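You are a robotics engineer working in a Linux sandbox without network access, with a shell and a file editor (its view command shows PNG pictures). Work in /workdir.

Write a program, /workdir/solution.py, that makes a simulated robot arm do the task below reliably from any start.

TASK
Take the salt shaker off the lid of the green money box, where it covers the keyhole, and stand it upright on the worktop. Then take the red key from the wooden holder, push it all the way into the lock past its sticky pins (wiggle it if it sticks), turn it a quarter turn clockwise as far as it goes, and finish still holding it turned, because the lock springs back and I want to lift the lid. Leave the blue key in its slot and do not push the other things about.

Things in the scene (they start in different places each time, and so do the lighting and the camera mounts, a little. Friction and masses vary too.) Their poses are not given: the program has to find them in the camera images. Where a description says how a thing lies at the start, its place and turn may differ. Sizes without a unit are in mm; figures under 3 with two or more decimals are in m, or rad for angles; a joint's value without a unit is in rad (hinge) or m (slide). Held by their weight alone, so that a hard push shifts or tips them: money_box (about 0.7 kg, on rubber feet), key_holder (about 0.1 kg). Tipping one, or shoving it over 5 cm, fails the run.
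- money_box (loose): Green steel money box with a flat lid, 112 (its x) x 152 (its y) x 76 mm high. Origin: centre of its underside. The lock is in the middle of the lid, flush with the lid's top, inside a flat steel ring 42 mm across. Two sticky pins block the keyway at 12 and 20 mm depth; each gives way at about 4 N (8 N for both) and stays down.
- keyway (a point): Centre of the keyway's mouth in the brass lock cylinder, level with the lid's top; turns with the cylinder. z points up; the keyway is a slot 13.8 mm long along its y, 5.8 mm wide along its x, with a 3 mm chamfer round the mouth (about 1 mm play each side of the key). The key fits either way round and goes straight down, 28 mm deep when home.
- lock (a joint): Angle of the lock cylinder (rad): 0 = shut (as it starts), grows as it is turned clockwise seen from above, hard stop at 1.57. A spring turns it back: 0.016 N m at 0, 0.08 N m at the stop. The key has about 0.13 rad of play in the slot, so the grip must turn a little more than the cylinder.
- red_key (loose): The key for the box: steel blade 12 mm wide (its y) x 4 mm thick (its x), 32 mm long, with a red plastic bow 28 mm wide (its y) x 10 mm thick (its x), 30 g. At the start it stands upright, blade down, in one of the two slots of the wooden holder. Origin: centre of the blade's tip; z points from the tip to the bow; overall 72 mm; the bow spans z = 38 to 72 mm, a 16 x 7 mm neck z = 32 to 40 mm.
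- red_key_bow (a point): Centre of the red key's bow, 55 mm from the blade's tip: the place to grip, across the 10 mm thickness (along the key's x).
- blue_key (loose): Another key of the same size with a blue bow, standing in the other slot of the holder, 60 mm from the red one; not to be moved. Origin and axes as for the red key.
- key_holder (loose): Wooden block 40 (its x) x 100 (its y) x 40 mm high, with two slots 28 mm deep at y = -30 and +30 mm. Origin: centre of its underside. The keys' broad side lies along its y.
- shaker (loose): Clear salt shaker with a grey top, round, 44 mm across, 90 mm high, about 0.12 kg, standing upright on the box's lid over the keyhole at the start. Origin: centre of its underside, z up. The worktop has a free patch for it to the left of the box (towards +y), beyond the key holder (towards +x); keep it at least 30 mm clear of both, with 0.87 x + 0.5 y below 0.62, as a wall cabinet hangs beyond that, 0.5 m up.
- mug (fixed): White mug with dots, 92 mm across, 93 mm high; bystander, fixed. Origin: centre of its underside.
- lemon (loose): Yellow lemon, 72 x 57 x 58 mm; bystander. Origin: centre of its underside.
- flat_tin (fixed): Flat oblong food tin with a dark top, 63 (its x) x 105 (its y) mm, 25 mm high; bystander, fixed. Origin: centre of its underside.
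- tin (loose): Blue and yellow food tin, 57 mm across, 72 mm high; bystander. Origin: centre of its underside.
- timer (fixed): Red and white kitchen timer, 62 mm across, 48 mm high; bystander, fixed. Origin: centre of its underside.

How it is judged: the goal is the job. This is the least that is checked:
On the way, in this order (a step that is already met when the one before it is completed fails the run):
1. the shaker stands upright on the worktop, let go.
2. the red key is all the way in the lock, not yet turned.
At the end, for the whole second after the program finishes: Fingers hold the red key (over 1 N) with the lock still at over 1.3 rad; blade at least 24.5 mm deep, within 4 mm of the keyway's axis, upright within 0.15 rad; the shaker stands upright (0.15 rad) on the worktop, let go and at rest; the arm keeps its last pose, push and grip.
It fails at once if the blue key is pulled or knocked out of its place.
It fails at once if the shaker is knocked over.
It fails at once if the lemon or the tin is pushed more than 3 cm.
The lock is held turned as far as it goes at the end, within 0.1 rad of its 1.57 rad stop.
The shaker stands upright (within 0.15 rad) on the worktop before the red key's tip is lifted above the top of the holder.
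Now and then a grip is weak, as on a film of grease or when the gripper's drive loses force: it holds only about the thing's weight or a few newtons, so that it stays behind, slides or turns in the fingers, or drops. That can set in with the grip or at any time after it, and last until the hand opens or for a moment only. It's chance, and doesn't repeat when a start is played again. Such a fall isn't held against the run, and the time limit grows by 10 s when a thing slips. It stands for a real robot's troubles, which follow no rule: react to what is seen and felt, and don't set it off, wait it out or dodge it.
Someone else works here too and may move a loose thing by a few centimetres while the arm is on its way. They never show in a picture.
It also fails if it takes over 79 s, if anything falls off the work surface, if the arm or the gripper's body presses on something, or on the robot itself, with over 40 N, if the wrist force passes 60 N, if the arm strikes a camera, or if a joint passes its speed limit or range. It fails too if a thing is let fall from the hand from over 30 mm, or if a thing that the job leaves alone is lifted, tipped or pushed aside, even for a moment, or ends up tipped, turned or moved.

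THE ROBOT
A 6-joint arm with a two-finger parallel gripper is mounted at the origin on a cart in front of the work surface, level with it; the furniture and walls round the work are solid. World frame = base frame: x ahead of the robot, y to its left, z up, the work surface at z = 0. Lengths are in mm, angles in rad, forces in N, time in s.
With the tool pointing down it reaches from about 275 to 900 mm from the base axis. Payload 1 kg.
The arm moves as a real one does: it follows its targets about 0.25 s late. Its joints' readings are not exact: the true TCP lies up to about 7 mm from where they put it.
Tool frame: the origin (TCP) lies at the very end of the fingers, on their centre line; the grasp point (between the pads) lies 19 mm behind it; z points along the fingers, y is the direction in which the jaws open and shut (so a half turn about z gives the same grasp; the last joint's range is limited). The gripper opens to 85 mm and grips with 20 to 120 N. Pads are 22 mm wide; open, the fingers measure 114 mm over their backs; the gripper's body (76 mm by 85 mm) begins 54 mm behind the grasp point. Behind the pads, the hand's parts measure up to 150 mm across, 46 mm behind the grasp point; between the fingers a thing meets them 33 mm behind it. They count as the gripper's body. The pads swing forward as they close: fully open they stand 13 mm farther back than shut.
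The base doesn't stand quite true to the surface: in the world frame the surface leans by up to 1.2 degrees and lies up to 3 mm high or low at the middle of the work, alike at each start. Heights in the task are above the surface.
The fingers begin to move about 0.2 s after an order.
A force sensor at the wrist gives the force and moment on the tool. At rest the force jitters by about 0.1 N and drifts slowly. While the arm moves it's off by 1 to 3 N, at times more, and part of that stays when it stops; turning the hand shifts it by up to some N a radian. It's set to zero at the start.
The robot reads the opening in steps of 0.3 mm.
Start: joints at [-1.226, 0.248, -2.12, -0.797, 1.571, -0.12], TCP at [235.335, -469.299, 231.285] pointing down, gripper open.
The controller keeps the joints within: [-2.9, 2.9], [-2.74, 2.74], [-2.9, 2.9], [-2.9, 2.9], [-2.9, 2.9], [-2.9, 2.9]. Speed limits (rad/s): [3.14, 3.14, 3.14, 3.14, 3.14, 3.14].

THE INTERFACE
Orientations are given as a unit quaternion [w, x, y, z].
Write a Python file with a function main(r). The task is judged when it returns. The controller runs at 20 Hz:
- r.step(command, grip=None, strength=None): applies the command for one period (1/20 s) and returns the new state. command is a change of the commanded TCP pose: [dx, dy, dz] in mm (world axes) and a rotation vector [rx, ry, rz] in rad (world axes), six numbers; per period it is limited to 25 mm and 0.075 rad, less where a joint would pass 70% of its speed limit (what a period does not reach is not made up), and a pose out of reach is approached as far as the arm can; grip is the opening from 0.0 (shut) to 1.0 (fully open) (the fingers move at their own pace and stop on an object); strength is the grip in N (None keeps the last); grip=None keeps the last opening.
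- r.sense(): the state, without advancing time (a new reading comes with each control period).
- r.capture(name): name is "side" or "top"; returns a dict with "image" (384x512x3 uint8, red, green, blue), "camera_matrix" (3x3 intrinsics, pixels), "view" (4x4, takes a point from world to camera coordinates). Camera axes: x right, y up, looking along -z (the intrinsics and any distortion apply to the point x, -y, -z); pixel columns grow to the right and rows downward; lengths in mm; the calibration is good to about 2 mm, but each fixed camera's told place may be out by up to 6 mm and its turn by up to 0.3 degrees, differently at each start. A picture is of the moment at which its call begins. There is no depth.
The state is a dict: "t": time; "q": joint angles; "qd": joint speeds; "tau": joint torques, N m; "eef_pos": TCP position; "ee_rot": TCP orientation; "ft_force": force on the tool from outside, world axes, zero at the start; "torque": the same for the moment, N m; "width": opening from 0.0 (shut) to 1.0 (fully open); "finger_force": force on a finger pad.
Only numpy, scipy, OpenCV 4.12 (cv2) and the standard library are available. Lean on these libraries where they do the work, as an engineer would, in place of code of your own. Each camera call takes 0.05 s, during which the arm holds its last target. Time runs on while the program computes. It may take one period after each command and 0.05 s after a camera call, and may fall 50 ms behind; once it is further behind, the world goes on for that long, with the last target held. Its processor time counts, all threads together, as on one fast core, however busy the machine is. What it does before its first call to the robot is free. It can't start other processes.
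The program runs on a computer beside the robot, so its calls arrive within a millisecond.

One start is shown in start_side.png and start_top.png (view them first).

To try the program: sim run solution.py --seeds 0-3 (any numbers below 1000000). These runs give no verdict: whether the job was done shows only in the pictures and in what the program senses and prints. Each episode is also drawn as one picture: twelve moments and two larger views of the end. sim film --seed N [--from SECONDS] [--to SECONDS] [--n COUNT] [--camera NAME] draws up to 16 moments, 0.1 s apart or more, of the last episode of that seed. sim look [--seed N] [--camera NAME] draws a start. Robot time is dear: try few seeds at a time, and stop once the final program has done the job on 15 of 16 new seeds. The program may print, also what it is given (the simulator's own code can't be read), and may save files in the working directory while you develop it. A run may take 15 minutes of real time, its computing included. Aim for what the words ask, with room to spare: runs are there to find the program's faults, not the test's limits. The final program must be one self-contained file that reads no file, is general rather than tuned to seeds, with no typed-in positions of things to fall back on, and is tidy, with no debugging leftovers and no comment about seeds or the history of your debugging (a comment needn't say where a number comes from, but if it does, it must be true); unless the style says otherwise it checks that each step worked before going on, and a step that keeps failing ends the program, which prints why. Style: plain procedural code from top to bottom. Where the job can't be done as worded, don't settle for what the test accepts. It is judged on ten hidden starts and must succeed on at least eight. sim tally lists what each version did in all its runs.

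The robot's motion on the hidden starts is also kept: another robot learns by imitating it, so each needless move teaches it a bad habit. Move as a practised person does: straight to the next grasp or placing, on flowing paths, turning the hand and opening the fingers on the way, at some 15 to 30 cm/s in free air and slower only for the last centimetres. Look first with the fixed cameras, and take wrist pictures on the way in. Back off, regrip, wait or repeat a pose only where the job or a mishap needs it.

```bash
cd /workdir; ls -la; sim --help; nproc
```

View /workdir/start_side.png

View /workdir/start_top.png

```text
total 540
drwxr-xr-x  3 agent agent   4096 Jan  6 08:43 .
drwxr-xr-x 23 root  root    4096 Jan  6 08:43 ..
drwxr-xr-x  2 agent agent   4096 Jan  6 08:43 pics
-rw-r--r--  1 agent agent 272501 Jan  1  1970 start_side.png
-rw-r--r--  1 agent agent 265181 Jan  1  1970 start_top.png
usage: sim [-h] {run,look,film,tally} ...

positional arguments:
  {run,look,film,tally}

options:
  -h, --help            show this help message and exit
4
```

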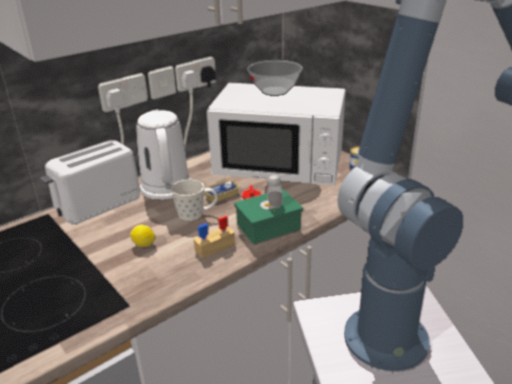

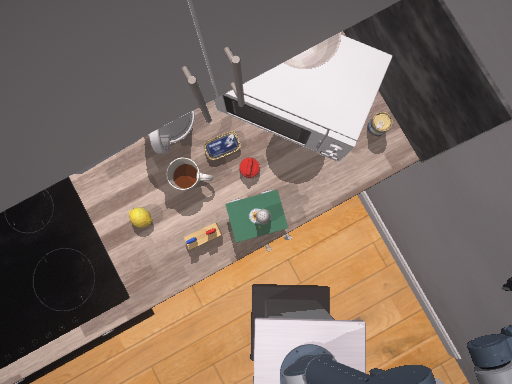

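```bash
cd /workdir; for c in run look film tally; do sim $c --help; done; ls pics; python3 -c "import cv2,scipy,numpy;print(cv2.__version__,scipy.__version__,numpy.__version__)"; python3 -c "import matplotlib"
```

```text
usage: sim run [-h] [--seeds SEEDS] [--film] program

positional arguments:
  program

options:
  -h, --help     show this help message and exit
  --seeds SEEDS
  --film
usage: sim look [-h] [--seed SEED] [--camera CAMERA]

options:
  -h, --help       show this help message and exit
  --seed SEED
  --camera CAMERA
usage: sim film [-h] [--seed SEED] [--from START] [--to STOP] [--n N]
                [--camera CAMERA]

options:
  -h, --help       show this help message and exit
  --seed SEED
  --from START
  --to STOP
  --n N
  --camera CAMERA
usage: sim tally [-h] [program]

positional arguments:
  program

options:
  -h, --help  show this help message and exit
4.12.0 1.16.1 2.3.5
Traceback (most recent call last):
  File "<string>", line 1, in <module>
    import matplotlib
ModuleNotFoundError: No module named 'matplotlib'
```

```bash
cd /workdir; mkdir -p data; cat > cap.py <<'E'
import pickle, time, os
def main(r):
    s=r.sense()
    d={n:r.capture(n) for n in ("side","top")}
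    d2={n:r.capture(n) for n in ("side","top")}
    n=len(os.listdir('data'))
    pickle.dump((s,d,d2),open('data/c_%d.pkl'%time.time_ns(),'wb'))
    print(s)
    for k in d: print(k,{a:b for a,b in d[k].items() if a!='image'})
E
time sim run cap.py --seeds 0-7; ls -la data pics
```

```text
seed 0: ran (1.5 s)
  peaks (forces smoothed over 0.04 s; joint_speed as a share of its limit): {'wrist_N': 0.04, 'joint_speed': 0.0}
  printed:
    {'t': 0.0, 'q': array([-1.22604789,  0.24763109, -2.12668603, -0.79080726,  1.57082475,
           -0.12010642]), 'qd': array([-0.00056512,  0.00017237, -0.00044356, -0.00037808, -0.00147196,
            0.00043201]), 'tau': array([-1.85457672e-01, -2.77027843e+01,  1.17402225e+01, -3.46769765e+00,
           -3.28852137e-03,  1.85998212e-02]), 'eef_pos': array([ 233.8449638 , -465.0527587 ,  227.37290821]), 'ee_rot': array([-0.00397386,  0.85095076, -0.52520701, -0.0049615 ]), 'ft_force': array([0., 0., 0.]), 'torque': array([-4.10507518e-05, -5.77597192e-04,  3.49394548e-04]), 'finger_force': 0.0, 'width': 1.0010772833723653}
    side {'camera_matrix': array([[509.23381739,   0.        , 259.96492607],
           [  0.        , 509.23381739, 185.22288033],
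           [  0.        ,   0.        ,   1.        ]]), 'view': array([[-1.73268322e-01, -9.84711358e-01, -1.79340308e-02,
             2.41039704e+02],
           [ 5.00395042e-01, -1.03703544e-01,  8.59564062e-01,
            -2.98728796e+02],
           [-8.48282318e-01,  1.39961123e-01,  5.10713220e-01,
            -1.05743262e+03],
           [ 0.00000000e+00,  0.00000000e+00,  0.00000000e+00,
             1.00000000e+00]])}
    top {'camera_matrix': array([[469.50396209,   0.        , 255.41694236],
           [  0.        , 469.50396209, 186.52120989],
           [  0.        ,   0.        ,   1.        ]]), 'view': array([[ 2.65422465e-03, -9.99992621e-01,  2.77707899e-03,
             1.83351992e+02],
           [ 9.95242023e-01,  2.91207745e-03,  9.73901152e-02,
            -5.27375218e+02],
           [-9.73974837e-02,  2.50537047e-03,  9.95242409e-01,
            -1.34146226e+03],
           [ 0.00000000e+00,  0.00000000e+00,  0.00000000e+00,
             1.00000000e+00]])}
seed 1: ran (1.5 s)
  peaks (forces smoothed over 0.04 s; joint_speed as a share of its limit): {'wrist_N': 0.04, 'joint_speed': 0.0}
  printed:
    {'t': 0.0, 'q': array([-1.22604483,  0.24763389, -2.12669029, -0.7908103 ,  1.57082562,
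           -0.12009834]), 'qd': array([-0.00101899,  0.00049231, -0.00034675, -0.00013224, -0.00020899,
            0.00100469]), 'tau': array([ -0.17531802, -27.76409877,  11.76336475,  -3.46075372,
             0.04838089,   0.0434392 ]), 'eef_pos': array([ 233.84606249, -465.05057011,  227.3702498 ]), 'ee_rot': array([-0.00397542,  0.85094942, -0.52520914, -0.00496283]), 'ft_force': array([0., 0., 0.]), 'torque': array([0.00669468, 0.00446286, 0.00252263]), 'finger_force': 0.0, 'width': 1.0010772833723653}
    side {'camera_matrix': array([[509.23381739,   0.        , 259.96492607],
           [  0.        , 509.23381739, 185.22288033],
           [  0.        ,   0.        ,   1.        ]]), 'view': array([[-1.82082990e-01, -9.83255602e-01, -7.36241778e-03,
             2.34102615e+02],
           [ 5.22719940e-01, -1.03135749e-01,  8.46242803e-01,
            -3.00828231e+02],
           [-8.32832305e-01,  1.50237937e-01,  5.32746575e-01,
            -1.06653785e+03],
           [ 0.00000000e+00,  0.00000000e+00,  0.00000000e+00,
             1.00000000e+00]])}
    top {'camera_matrix': array([[469.50396209,   0.        , 255.41694236],
           [  0.        , 469.50396209, 186.52120989],
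           [  0.        ,   0.        ,   1.        ]]), 'view': array([[-1.93318647e-02, -9.99793825e-01,  6.21181139e-03,
             1.76541799e+02],
           [ 9.97154350e-01, -1.88272837e-02,  7.29981899e-02,
            -4.89920226e+02],
           [-7.28661879e-02,  7.60532588e-03,  9.97312728e-01,
            -1.35042019e+03],
           [ 0.00000000e+00,  0.00000000e+00,  0.00000000e+00,
             1.00000000e+00]])}
seed 2: ran (1.5 s)
  peaks (forces smoothed over 0.04 s; joint_speed as a share of its limit): {'wrist_N': 0.04, 'joint_speed': 0.0}
  printed:
    {'t': 0.0, 'q': array([-1.22604072,  0.24763399, -2.12668832, -0.79080755,  1.57082229,
           -0.12009589]), 'qd': array([-1.10083844e-03,  8.25328305e-05,  6.31080056e-04,  1.31885750e-04,
           -5.27012249e-04, -5.05897625e-05]), 'tau': array([-1.85289698e-01, -2.78053150e+01,  1.17383953e+01, -3.46862978e+00,
            9.54230843e-04, -3.37848455e-02]), 'eef_pos': array([ 233.84736123, -465.0501314 ,  227.37050724]), 'ee_rot': array([-0.00397439,  0.85094986, -0.52520843, -0.00496423]), 'ft_force': array([0., 0., 0.]), 'torque': array([-0.00010277,  0.00097259,  0.00073342]), 'finger_force': 0.0, 'width': 1.0010772833723653}
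    side {'camera_matrix': array([[509.23381739,   0.        , 259.96492607],
           [  0.        , 509.23381739, 185.22288033],
           [  0.        ,   0.        ,   1.        ]]), 'view': array([[-1.52212610e-01, -9.88090875e-01, -2.25331697e-02,
             2.64582768e+02],
           [ 5.03470641e-01, -9.71369029e-02,  8.58534645e-01,
            -3.25263289e+02],
           [-8.50499051e-01,  1.19335010e-01,  5.12260208e-01,
            -1.04325152e+03],
           [ 0.00000000e+00,  0.00000000e+00,  0.00000000e+00,
             1.00000000e+00]])}
    top {'camera_matrix': array([[469.50396209,   0.        , 255.41694236],
           [  0.        , 469.50396209, 186.52120989],
           [  0.        ,   0.        ,   1.        ]]), 'view': array([[-2.93217872e-02, -9.99559463e-01, -4.59481981e-03,
             1.87592114e+02],
           [ 9.95096301e-01, -2.96246667e-02,  9.43701773e-02,
            -5.05746442e+02],
           [-9.44647238e-02, -1.80518594e-03,  9.95526573e-01,
            -1.36774495e+03],
           [ 0.00000000e+00,  0.00000000e+00,  0.00000000e+00,
             1.00000000e+00]])}
seed 3: ran (1.5 s)
  peaks (forces smoothed over 0.04 s; joint_speed as a share of its limit): {'wrist_N': 0.04, 'joint_speed': 0.0}
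  printed:
    {'t': 0.0, 'q': array([-1.22604369,  0.24763344, -2.12669137, -0.79080789,  1.57082973,
           -0.12009995]), 'qd': array([-0.00120893,  0.00070454,  0.00028554,  0.00026254, -0.00105436,
            0.00010354]), 'tau': array([-2.24424634e-01, -2.78745624e+01,  1.17278613e+01, -3.41617185e+00,
            2.30188556e-02, -6.80880710e-03]), 'eef_pos': array([ 233.84712527, -465.04901548,  227.36958826]), 'ee_rot': array([-0.00397798,  0.85095013, -0.52520797, -0.00496274]), 'ft_force': array([0., 0., 0.]), 'torque': array([-0.00527035,  0.00082548,  0.00401772]), 'finger_force': 0.0, 'width': 1.0010772833723653}
    side {'camera_matrix': array([[509.23381739,   0.        , 259.96492607],
           [  0.        , 509.23381739, 185.22288033],
           [  0.        ,   0.        ,   1.        ]]), 'view': array([[-1.25034531e-01, -9.91747488e-01,  2.83422961e-02,
             2.37530000e+02],
           [ 5.16906310e-01, -4.07325703e-02,  8.55072350e-01,
            -3.18441719e+02],
           [-8.46861401e-01,  1.21563882e-01,  5.17733512e-01,
            -1.06342457e+03],
           [ 0.00000000e+00,  0.00000000e+00,  0.00000000e+00,
             1.00000000e+00]])}
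    top {'camera_matrix': array([[469.50396209,   0.        , 255.41694236],
           [  0.        , 469.50396209, 186.52120989],
           [  0.        ,   0.        ,   1.        ]]), 'view': array([[-1.24698090e-02, -9.99919084e-01, -2.51584166e-03,
             1.78071919e+02],
           [ 9.96672047e-01, -1.26319358e-02,  8.05311461e-02,
            -5.04567504e+02],
           [-8.05564098e-02, -1.50326105e-03,  9.96748918e-01,
            -1.36863252e+03],
           [ 0.00000000e+00,  0.00000000e+00,  0.00000000e+00,
             1.00000000e+00]])}
seed 4: ran (1.5 s)
  peaks (forces smoothed over 0.04 s; joint_speed as a share of its limit): {'wrist_N': 0.04, 'joint_speed': 0.0}
  printed:
    {'t': 0.0, 'q': array([-1.22604411,  0.24763402, -2.12668918, -0.79080545,  1.57082625,
           -0.12010016]), 'qd': array([-9.65059470e-04,  5.32033257e-04,  2.70249613e-05, -3.97884976e-04,
           -1.22763199e-03,  5.88136491e-04]), 'tau': array([-1.93444133e-01, -2.78415942e+01,  1.17276519e+01, -3.45008731e+00,
           -4.08620841e-02, -2.56904924e-02]), 'eef_pos': array([ 233.8463291 , -465.04978471,  227.36975226]), 'ee_rot': array([-0.00397688,  0.85095008, -0.52520806, -0.00496415]), 'ft_force': array([0., 0., 0.]), 'torque': array([ 0.00093492, -0.00174861,  0.00818264]), 'finger_force': 0.0, 'width': 1.0010772833723653}
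    side {'camera_matrix': array([[509.23381739,   0.        , 259.96492607],
           [  0.        , 509.23381739, 185.22288033],
           [  0.        ,   0.        ,   1.        ]]), 'view': array([[-1.56676277e-01, -9.87467479e-01,  1.89874191e-02,
             2.30905091e+02],
           [ 5.09027650e-01, -6.42600824e-02,  8.58348119e-01,
            -3.28931695e+02],
           [-8.46370720e-01,  1.44147909e-01,  5.12716281e-01,
            -1.06687543e+03],
           [ 0.00000000e+00,  0.00000000e+00,  0.00000000e+00,
             1.00000000e+00]])}
    top {'camera_matrix': array([[469.50396209,   0.        , 255.41694236],
           [  0.        , 469.50396209, 186.52120989],
           [  0.        ,   0.        ,   1.        ]]), 'view': array([[-3.29238939e-02, -9.99436959e-01,  6.46389270e-03,
             1.79778258e+02],
           [ 9.94500636e-01, -3.21165661e-02,  9.96845552e-02,
            -5.25310091e+02],
           [-9.94208306e-02,  9.71034912e-03,  9.94998094e-01,
            -1.33354350e+03],
           [ 0.00000000e+00,  0.00000000e+00,  0.00000000e+00,
             1.00000000e+00]])}
seed 5: ran (1.5 s)
  peaks (forces smoothed over 0.04 s; joint_speed as a share of its limit): {'wrist_N': 0.04, 'joint_speed': 0.0}
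  printed:
    {'t': 0.0, 'q': array([-1.22604346,  0.24763078, -2.12668998, -0.79081255,  1.57082683,
           -0.12010399]), 'qd': array([-0.00071498,  0.00106929, -0.00010627, -0.00069072, -0.00072242,
            0.00042169]), 'tau': array([-1.88819087e-01, -2.79272920e+01,  1.16808183e+01, -3.42853612e+00,
           -5.34117059e-02,  2.16653557e-02]), 'eef_pos': array([ 233.84725835, -465.05097561,  227.37239592]), 'ee_rot': array([-0.00397414,  0.85095129, -0.52520616, -0.00496023]), 'ft_force': array([0., 0., 0.]), 'torque': array([-0.00787489, -0.00276969, -0.00067184]), 'finger_force': 0.0, 'width': 1.0010772833723653}
    side {'camera_matrix': array([[509.23381739,   0.        , 259.96492607],
           [  0.        , 509.23381739, 185.22288033],
           [  0.        ,   0.        ,   1.        ]]), 'view': array([[-1.48930713e-01, -9.88637363e-01, -2.03913600e-02,
             2.60871131e+02],
           [ 5.16718310e-01, -9.53885711e-02,  8.50825017e-01,
            -3.06295490e+02],
           [-8.43102503e-01,  1.16177387e-01,  5.25053315e-01,
            -1.03714038e+03],
           [ 0.00000000e+00,  0.00000000e+00,  0.00000000e+00,
             1.00000000e+00]])}
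    top {'camera_matrix': array([[469.50396209,   0.        , 255.41694236],
           [  0.        , 469.50396209, 186.52120989],
           [  0.        ,   0.        ,   1.        ]]), 'view': array([[-1.98564506e-02, -9.99798566e-01,  2.92371614e-03,
             1.79164912e+02],
           [ 9.94235007e-01, -1.94375985e-02,  1.05446342e-01,
            -5.12821418e+02],
           [-1.05368271e-01,  5.00065101e-03,  9.94420696e-01,
            -1.36191073e+03],
           [ 0.00000000e+00,  0.00000000e+00,  0.00000000e+00,
             1.00000000e+00]])}
seed 6: ran (1.5 s)
  peaks (forces smoothed over 0.04 s; joint_speed as a share of its limit): {'wrist_N': 0.04, 'joint_speed': 0.0}
  printed:
    {'t': 0.0, 'q': array([-1.22604816,  0.24763028, -2.12669009, -0.7908092 ,  1.57082128,
           -0.12009642]), 'qd': array([-0.00124814,  0.00094248,  0.00026206, -0.00044971, -0.00113497,
            0.0006371 ]), 'tau': array([-2.07983854e-01, -2.78465293e+01,  1.17353016e+01, -3.40626913e+00,
            4.57034136e-02,  2.08048991e-02]), 'eef_pos': array([ 233.84361865, -465.05176381,  227.37199692]), 'ee_rot': array([-0.00397289,  0.85094806, -0.52521137, -0.00496312]), 'ft_force': array([0., 0., 0.]), 'torque': array([ 0.00097402, -0.00527   ,  0.00363386]), 'finger_force': 0.0, 'width': 1.0010772833723653}
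    side {'camera_matrix': array([[509.23381739,   0.        , 259.96492607],
           [  0.        , 509.23381739, 185.22288033],
           [  0.        ,   0.        ,   1.        ]]), 'view': array([[-1.35231522e-01, -9.90812446e-01,  1.76974719e-03,
             2.49586301e+02],
           [ 5.17827849e-01, -6.91529573e-02,  8.52685280e-01,
            -3.15549815e+02],
           [-8.44728805e-01,  1.16226353e-01,  5.22421938e-01,
            -1.06574708e+03],
           [ 0.00000000e+00,  0.00000000e+00,  0.00000000e+00,
             1.00000000e+00]])}
    top {'camera_matrix': array([[469.50396209,   0.        , 255.41694236],
           [  0.        , 469.50396209, 186.52120989],
           [  0.        ,   0.        ,   1.        ]]), 'view': array([[ 2.38672392e-02, -9.99714161e-01, -1.39677181e-03,
             1.50157006e+02],
           [ 9.95504526e-01,  2.36385942e-02,  9.17167095e-02,
            -5.08926534e+02],
           [-9.16574755e-02, -3.57951730e-03,  9.95784160e-01,
            -1.36772764e+03],
           [ 0.00000000e+00,  0.00000000e+00,  0.00000000e+00,
             1.00000000e+00]])}
seed 7: ran (1.5 s)
  peaks (forces smoothed over 0.04 s; joint_speed as a share of its limit): {'wrist_N': 0.04, 'joint_speed': 0.0}
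  printed:
    {'t': 0.0, 'q': array([-1.22604704,  0.24763412, -2.12669074, -0.79081372,  1.57082628,
           -0.12010301]), 'qd': array([-1.15504923e-03,  4.01407313e-04,  2.48387783e-04, -4.58119099e-05,
           -3.80479967e-04,  5.26290234e-05]), 'tau': array([ -0.19465826, -27.79381154,  11.69740269,  -3.36167711,
            -0.03487365,  -0.06512933]), 'eef_pos': array([ 233.84536389, -465.05155847,  227.3705674 ]), 'ee_rot': array([-0.00397485,  0.85095008, -0.5252081 , -0.00496154]), 'ft_force': array([0., 0., 0.]), 'torque': array([ 0.0062103 , -0.00216465, -0.005734  ]), 'finger_force': 0.0, 'width': 1.0010772833723653}
    side {'camera_matrix': array([[509.23381739,   0.        , 259.96492607],
           [  0.        , 509.23381739, 185.22288033],
           [  0.        ,   0.        ,   1.        ]]), 'view': array([[-1.27972623e-01, -9.91597154e-01,  1.89233171e-02,
             2.27402034e+02],
           [ 5.01782695e-01, -4.82770758e-02,  8.63645443e-01,
            -3.17578342e+02],
           [-8.55474801e-01,  1.20018366e-01,  5.03744436e-01,
            -1.04311909e+03],
           [ 0.00000000e+00,  0.00000000e+00,  0.00000000e+00,
             1.00000000e+00]])}
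    top {'camera_matrix': array([[469.50396209,   0.        , 255.41694236],
           [  0.        , 469.50396209, 186.52120989],
           [  0.        ,   0.        ,   1.        ]]), 'view': array([[-1.60075650e-02, -9.99503455e-01,  2.71403880e-02,
             1.55298285e+02],
           [ 9.96712159e-01, -1.37948708e-02,  7.98409267e-02,
            -5.01051678e+02],
           [-7.94268840e-02,  2.83292136e-02,  9.96438069e-01,
            -1.34719010e+03],
           [ 0.00000000e+00,  0.00000000e+00,  0.00000000e+00,
             1.00000000e+00]])}
8 run
data:
total 18472
drwxr-xr-x 2 agent agent    4096 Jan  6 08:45 .
drwxr-xr-x 4 agent agent    4096 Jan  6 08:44 ..
-rw-r--r-- 1 agent agent 2361360 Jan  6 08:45 c_1799225102915068196.pkl
-rw-r--r-- 1 agent agent 2361360 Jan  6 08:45 c_1799225102946830633.pkl
-rw-r--r-- 1 agent agent 2361360 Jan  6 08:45 c_1799225103346179688.pkl
-rw-r--r-- 1 agent agent 2361360 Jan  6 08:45 c_1799225105102773126.pkl
-rw-r--r-- 1 agent agent 2361360 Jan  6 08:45 c_1799225109738589813.pkl
-rw-r--r-- 1 agent agent 2361360 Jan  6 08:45 c_1799225109766232045.pkl
-rw-r--r-- 1 agent agent 2361360 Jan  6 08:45 c_1799225109827335666.pkl
-rw-r--r-- 1 agent agent 2361360 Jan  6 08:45 c_1799225111910042889.pkl

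pics:
total 8
drwxr-xr-x 2 agent agent 4096 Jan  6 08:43 .
drwxr-xr-x 4 agent agent 4096 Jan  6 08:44 ..

real	0m17.513s
user	0m0.031s
sys	0m0.004s
```

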